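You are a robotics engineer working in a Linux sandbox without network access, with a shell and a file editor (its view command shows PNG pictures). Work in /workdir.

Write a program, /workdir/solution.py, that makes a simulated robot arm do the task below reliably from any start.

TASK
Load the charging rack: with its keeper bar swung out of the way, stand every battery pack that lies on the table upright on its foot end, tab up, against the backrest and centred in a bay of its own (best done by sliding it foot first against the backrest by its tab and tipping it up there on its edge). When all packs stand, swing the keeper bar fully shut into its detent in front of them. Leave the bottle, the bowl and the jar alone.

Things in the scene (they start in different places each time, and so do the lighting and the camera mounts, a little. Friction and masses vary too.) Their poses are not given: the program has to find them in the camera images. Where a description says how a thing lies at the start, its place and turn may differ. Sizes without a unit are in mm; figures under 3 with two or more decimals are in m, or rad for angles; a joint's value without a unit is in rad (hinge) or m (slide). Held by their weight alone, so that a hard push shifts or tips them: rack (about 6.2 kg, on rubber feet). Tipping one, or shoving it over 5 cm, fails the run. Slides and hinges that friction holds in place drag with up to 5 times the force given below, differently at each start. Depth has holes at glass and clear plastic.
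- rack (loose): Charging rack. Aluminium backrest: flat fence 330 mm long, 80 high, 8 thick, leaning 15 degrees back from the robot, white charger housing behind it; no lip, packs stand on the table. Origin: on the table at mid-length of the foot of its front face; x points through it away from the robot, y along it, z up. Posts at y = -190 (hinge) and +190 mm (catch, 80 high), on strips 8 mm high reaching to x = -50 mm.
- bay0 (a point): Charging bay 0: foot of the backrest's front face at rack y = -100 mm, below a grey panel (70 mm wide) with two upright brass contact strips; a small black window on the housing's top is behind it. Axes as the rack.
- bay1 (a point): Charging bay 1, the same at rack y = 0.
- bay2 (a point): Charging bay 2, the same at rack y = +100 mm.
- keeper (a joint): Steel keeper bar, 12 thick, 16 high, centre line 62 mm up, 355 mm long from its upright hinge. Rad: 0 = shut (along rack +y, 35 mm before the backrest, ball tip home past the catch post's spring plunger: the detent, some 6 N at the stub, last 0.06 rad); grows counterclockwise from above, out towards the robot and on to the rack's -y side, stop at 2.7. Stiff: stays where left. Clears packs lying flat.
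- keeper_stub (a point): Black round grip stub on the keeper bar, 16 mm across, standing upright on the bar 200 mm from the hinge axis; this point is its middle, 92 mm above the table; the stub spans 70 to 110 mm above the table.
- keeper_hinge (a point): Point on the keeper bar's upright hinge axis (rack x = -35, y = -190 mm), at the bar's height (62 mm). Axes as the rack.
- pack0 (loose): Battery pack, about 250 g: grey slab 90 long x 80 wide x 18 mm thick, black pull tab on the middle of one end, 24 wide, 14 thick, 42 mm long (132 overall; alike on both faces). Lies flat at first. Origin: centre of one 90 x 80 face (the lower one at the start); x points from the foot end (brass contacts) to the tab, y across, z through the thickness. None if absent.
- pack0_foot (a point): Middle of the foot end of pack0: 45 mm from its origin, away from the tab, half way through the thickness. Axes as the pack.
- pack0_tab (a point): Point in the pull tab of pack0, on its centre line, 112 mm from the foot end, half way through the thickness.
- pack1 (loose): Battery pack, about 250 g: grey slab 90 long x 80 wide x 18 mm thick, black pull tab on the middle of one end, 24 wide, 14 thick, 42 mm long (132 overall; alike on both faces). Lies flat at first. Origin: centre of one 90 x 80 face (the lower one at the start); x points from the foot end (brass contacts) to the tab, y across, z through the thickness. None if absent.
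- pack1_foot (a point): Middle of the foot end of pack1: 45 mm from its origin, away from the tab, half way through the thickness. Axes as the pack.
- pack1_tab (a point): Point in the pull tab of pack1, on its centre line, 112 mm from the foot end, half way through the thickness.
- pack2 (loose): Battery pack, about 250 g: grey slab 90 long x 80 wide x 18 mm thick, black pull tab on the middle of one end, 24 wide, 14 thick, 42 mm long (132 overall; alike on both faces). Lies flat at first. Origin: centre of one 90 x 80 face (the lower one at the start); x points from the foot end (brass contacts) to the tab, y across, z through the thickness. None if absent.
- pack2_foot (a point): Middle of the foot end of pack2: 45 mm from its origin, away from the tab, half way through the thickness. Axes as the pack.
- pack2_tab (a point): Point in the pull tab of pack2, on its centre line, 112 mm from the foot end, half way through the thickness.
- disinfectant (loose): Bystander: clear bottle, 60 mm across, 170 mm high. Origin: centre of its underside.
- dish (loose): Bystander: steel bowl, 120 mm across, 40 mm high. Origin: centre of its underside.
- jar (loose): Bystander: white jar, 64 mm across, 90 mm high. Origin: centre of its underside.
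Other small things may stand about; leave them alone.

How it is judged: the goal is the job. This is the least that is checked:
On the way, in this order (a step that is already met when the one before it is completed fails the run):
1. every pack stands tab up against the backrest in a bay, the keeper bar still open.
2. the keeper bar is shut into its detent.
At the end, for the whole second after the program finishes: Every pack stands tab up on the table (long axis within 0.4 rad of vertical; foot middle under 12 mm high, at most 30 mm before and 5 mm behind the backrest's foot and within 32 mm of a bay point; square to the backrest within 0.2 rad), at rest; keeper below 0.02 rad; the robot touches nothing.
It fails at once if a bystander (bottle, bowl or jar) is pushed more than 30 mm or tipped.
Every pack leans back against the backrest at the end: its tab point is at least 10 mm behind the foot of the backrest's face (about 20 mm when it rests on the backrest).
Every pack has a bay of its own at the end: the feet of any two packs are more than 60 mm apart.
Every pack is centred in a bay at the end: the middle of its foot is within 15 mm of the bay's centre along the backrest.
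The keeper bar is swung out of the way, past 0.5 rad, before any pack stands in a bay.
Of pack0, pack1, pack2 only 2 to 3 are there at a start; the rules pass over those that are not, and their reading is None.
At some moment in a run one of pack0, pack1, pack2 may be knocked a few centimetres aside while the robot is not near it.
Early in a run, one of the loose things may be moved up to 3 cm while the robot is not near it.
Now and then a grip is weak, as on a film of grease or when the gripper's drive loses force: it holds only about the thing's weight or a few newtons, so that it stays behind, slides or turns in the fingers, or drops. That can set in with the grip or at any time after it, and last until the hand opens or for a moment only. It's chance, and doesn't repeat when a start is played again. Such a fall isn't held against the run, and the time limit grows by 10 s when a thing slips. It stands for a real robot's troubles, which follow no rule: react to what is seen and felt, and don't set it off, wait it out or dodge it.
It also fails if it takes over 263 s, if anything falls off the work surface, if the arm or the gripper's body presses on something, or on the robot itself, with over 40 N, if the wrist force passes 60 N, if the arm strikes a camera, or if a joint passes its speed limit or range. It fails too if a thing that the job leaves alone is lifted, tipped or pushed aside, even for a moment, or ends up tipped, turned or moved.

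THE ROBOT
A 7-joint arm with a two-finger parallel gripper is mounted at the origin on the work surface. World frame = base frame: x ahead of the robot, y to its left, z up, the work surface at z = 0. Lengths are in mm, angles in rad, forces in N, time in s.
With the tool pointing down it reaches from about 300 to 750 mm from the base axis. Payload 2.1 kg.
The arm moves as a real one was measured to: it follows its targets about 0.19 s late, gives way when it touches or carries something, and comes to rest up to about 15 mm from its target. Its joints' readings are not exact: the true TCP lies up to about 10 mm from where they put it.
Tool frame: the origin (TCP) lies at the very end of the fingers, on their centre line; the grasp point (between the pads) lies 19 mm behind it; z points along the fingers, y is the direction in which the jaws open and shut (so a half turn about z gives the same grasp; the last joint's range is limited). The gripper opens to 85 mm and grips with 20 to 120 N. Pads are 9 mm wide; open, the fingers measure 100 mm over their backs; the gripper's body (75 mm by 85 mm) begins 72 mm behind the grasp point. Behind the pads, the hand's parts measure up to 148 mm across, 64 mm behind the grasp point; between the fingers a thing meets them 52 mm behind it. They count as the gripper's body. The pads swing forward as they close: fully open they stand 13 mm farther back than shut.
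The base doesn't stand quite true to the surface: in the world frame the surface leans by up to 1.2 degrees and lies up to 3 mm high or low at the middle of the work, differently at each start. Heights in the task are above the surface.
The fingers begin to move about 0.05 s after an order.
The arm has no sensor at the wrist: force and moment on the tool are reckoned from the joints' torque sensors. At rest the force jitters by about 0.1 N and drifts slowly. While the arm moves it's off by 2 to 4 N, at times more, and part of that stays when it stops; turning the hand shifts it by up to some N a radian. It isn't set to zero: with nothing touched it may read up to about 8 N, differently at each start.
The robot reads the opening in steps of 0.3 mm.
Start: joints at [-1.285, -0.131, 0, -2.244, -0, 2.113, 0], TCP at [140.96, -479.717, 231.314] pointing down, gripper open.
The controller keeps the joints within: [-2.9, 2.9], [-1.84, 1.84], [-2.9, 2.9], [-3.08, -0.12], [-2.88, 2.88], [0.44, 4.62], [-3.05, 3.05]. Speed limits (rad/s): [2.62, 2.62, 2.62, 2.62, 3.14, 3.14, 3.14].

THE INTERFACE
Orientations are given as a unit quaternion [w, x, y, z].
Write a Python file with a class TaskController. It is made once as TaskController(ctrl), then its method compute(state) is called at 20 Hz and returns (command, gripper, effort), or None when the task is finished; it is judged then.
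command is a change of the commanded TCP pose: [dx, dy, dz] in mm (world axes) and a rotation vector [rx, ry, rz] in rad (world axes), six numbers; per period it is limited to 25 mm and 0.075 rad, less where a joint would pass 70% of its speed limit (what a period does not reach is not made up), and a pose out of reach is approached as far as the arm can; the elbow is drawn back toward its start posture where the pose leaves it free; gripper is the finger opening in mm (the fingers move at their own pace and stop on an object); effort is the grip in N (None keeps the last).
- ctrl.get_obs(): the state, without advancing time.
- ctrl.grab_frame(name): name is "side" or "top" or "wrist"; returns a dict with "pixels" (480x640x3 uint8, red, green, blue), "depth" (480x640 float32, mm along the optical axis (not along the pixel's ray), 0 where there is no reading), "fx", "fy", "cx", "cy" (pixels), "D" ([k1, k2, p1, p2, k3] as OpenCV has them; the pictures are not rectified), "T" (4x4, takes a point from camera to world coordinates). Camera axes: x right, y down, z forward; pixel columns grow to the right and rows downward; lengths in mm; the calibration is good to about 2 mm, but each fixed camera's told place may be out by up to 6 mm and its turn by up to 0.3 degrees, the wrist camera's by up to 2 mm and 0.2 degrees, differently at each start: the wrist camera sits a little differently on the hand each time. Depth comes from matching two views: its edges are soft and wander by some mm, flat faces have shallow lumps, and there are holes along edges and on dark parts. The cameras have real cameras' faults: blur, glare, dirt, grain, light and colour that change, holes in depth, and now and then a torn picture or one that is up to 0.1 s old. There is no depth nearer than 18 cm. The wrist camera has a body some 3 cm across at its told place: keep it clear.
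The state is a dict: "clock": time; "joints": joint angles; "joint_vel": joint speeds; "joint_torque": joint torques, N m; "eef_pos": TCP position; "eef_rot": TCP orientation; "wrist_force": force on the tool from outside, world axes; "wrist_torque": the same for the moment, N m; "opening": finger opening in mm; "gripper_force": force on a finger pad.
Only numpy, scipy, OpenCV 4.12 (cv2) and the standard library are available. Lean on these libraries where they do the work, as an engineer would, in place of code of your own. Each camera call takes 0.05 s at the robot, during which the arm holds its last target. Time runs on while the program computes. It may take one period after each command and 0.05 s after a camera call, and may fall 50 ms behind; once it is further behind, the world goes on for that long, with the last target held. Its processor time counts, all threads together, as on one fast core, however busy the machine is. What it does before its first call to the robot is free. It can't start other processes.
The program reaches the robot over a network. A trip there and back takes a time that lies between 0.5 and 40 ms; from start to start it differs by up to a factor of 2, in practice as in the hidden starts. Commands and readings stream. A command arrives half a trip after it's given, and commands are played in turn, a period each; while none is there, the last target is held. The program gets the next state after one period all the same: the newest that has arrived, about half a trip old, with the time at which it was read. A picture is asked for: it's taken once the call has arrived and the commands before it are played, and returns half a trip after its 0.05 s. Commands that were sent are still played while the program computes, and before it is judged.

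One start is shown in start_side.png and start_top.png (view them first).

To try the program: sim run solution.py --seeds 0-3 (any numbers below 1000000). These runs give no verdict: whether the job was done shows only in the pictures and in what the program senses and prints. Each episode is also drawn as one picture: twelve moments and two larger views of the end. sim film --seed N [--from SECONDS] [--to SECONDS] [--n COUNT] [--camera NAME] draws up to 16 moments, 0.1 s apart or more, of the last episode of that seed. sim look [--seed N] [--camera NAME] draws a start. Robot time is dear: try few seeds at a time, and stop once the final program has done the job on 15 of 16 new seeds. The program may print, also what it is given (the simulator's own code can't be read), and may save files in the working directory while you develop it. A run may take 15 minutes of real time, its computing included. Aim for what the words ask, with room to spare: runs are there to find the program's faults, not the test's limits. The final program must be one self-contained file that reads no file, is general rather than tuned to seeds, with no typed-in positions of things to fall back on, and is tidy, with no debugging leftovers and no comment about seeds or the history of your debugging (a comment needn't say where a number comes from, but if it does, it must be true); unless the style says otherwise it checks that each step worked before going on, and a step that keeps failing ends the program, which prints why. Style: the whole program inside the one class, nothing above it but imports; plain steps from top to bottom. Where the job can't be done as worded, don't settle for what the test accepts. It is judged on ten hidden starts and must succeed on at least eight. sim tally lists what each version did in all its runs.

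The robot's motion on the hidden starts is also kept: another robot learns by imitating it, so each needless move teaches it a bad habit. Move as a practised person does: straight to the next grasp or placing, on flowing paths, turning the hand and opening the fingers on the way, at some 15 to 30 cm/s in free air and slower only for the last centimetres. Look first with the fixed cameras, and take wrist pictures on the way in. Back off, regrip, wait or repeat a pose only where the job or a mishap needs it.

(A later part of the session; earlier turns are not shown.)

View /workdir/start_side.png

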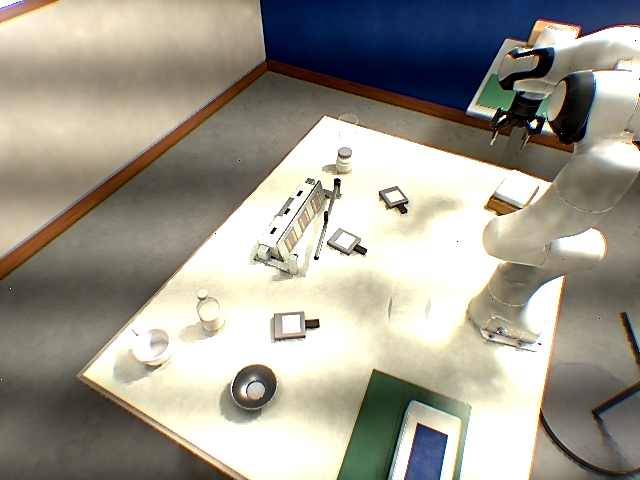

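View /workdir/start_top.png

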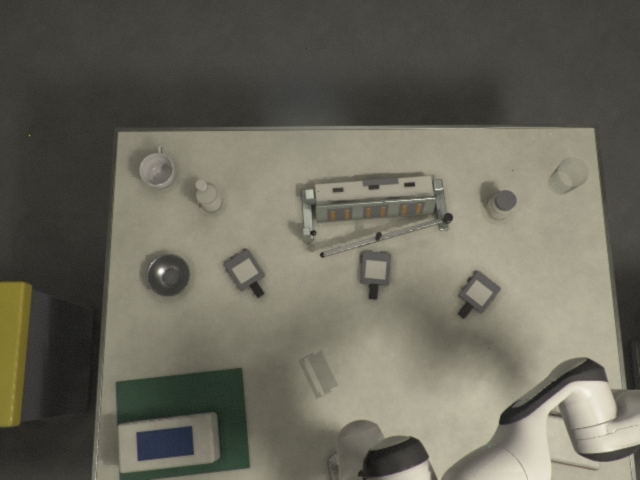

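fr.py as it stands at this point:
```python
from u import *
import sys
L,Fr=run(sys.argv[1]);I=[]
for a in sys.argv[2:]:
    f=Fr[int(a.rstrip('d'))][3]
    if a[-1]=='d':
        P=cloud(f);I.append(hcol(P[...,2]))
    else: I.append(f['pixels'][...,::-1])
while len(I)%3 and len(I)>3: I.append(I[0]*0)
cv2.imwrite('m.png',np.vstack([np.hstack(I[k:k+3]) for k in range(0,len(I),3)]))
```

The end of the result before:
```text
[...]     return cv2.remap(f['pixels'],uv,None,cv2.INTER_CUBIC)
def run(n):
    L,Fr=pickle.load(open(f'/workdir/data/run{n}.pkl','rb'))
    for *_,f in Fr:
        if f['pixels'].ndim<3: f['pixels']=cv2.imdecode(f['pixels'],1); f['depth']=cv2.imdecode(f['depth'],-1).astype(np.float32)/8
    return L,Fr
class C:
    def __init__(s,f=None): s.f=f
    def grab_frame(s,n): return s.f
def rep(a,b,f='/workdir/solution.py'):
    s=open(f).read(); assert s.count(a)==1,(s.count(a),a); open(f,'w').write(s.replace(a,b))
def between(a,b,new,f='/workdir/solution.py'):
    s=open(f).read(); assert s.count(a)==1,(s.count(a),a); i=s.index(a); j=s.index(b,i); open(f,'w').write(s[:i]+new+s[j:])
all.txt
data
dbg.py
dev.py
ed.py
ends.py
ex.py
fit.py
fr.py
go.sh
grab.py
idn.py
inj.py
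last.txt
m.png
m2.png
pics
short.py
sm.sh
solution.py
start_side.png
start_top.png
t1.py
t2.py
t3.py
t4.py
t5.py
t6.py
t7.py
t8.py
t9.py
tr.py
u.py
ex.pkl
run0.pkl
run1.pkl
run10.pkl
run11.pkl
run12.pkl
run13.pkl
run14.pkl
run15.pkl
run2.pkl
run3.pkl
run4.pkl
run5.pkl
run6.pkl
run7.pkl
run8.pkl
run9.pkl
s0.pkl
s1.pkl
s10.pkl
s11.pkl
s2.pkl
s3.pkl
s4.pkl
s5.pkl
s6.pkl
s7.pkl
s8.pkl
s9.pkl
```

```bash
cd /workdir && sed -n '268,278p;765,777p;1000,1100p' solution.py; cp solution.py keep1.py; python3 fr.py 14 5 6 7
```

View /workdir/m.png

```text
    def grip_stub(self, check=False):
        """Grip the keeper's stub, unless a last check of the table shows that there is still work to do."""
        self.sightings = []
        _, arrived = yield from self.approach(self.stub_pose(self.keeper), self.sight_stub, height_matters=False)
        if not arrived:
            yield from self.travel(self.pose + [0, 0, 100, 0, 0])
            view = self.look("wrist")
            angle = view and self.find_keeper(view, self.rack)
            self.keeper = self.keeper if angle is None else angle
            return False
        if check:
        points = view.points[(np.abs(view.points[:, 2] - 108) < 12)
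                             & (np.linalg.norm(view.points[:, :2] - aim[:2], axis=1) < 60)]
        points = points[self.to_local(self.rack, points[:, :2])[:, 0] < -15]
        if len(points) < 12:
            return None
        points = points[np.linalg.norm(points[:, :2] - np.median(points[:, :2], axis=0), axis=1) < 14]
        if len(points) < 12:
            return None
        centre = points[:, :2].mean(axis=0)
        self.keeper = self.keeper_angle(centre)
        return np.array([*centre, view.table @ [*centre, 1] + self.STUB_GRIP_HEIGHT, *self.stub_pose(self.keeper)[3:]])

    def measure_keeper(self, view):
        heights = heights[np.abs(heights - 62) > 16]            # the keeper bar may pass over the pack
        return np.mean(np.abs(heights - self.THICK) < 8) if len(heights) > 80 else 0.74

    def before_backrest(self, view, rack):
        """Rack x, rack y, height and distance before the backrest of the points on it or just before it."""
        points = view.raised[(view.raised[:, 2] > 28) & (view.raised[:, 2] < 76)]
        x, y = self.to_local(rack, points[:, :2]).T
        before = points[:, 2] * np.tan(self.BACK_LEAN) - x
        keep = (before > -8) & (before < 42) & (np.abs(y) < 176)
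        return x[keep], y[keep], points[keep, 2], before[keep]

    def mismatch(self, view, rack):
        """The length of backrest along which a picture shows something other than what should be there."""
        _, y, _, before = self.before_backrest(view, rack)
        inside = np.max([40 - np.abs(y - pack.y) for pack in self.standing], axis=0)
        wrong = np.where(inside > 0, np.abs(before - self.THICK) > 12, before > 12)
        clear_of_edges = (np.abs(inside) > 6) & (np.abs(y) < 160)
        edges = np.arange(-160, 161, 4)
        bad, every = (np.histogram(y[clear_of_edges & part], edges)[0] for part in (wrong, True))
        return 4 * np.sum((every >= 3) & (bad > 0.6 * every))

    def find_standing(self, view):
        """The packs that stand at the backrest: foot place in the rack's frame, and lean."""
        x, y, height, before = self.before_backrest(view, self.rack)
        front = before > 10
        edges = np.arange(-230, 231, 2.0)
        fronts, every = (ndimage.gaussian_filter1d(np.histogram(v, edges)[0].astype(float), 1) for v in (y[front], y))
        chart = np.clip((4 * fronts - every) / (every + 0.5), -1, 1)
        box = np.r_[np.full(5, -1.0), np.ones(40), np.full(5, -1.0)]
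        packs = []
        for _ in self.BAYS:
            match = np.convolve(chart, box, "valid")
            peak = np.argmax(match)
            if chart[peak + 5:peak + 45].sum() < 18:
                break
            chart[peak + 5:peak + 45] = -0.01
            middle = edges[peak + 25]
            face = front & (np.abs(y - middle) < 30)
            basis = np.column_stack([np.ones(face.sum()), height[face], y[face] - middle])
            close = np.ones(face.sum(), bool)
            for band in (8, 4, 3):
                foot, slope, skew = fit = np.linalg.lstsq(basis[close], x[face][close], rcond=None)[0]
                close = np.abs(basis @ fit - x[face]) < band
            packs.append(SimpleNamespace(x=foot + self.THICK / 2, y=middle, yaw=-np.arctan(skew), lean=np.arctan(slope)))
        return sorted(packs, key=lambda pack: pack.y)

    def find_clutter(self, view):
        """Raised points that are neither rack, keeper nor pack."""
        points = view.raised[view.raised[:, 2] > 15]
        x, y = self.to_local(self.rack, points[:, :2]).T
        angle, radius = self.polar(self.rack, points)
        keep = ~((x > -75) & (x < 130) & (np.abs(y) < 225))
        keep &= (np.abs(angle - self.keeper) * radius > 40) | (radius > self.BAR_LENGTH + 30)
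        for pack in self.lying:
            along, across = self.to_local(pack, points[:, :2]).T
            keep &= (np.abs(along - self.REACH + 66) > 78) | (np.abs(across) > 52) | (points[:, 2] > 28)
        points = points[keep]
        _, cells, counts = np.unique(np.floor(points / 15) @ [1e6, 1e3, 1], return_inverse=True, return_counts=True)
        return points[counts[cells] >= 6]

    # ------------------------------------------------------------------ geometry

    def table_z(self, place):
        return self.table @ [place[0], place[1], 1]

    @staticmethod
    def grid(xs, ys):
        return np.stack(np.meshgrid(xs, ys, indexing="ij"), axis=-1)

    @staticmethod
    def wrap(angle):
        return (angle + np.pi) % (2 * np.pi) - np.pi

    @staticmethod
    def ease(share, start, end):
        part = np.clip((share - start) / (end - start), 0, 1)
        return part * part * (3 - 2 * part)

    def to_world(self, frame, local):
        """Points (x, y) or places (x, y, yaw) from a frame on the table to its parent frame."""
        out = np.array(local, float)
        sin, cos = np.sin(frame[2]), np.cos(frame[2])
        out[..., :2] = out[..., :2] @ [[cos, sin], [-sin, cos]] + np.asarray(frame[:2])
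        out[..., 2:] = self.wrap(out[..., 2:] + frame[2])
        return out

    def to_local(self, frame, world):
        out = np.array(world, float)
        sin, cos = np.sin(frame[2]), np.cos(frame[2])
        out[..., :2] = (out[..., :2] - np.asarray(frame[:2])) @ [[cos, -sin], [sin, cos]]
        out[..., 2:] = self.wrap(out[..., 2:] - frame[2])
        return out
```

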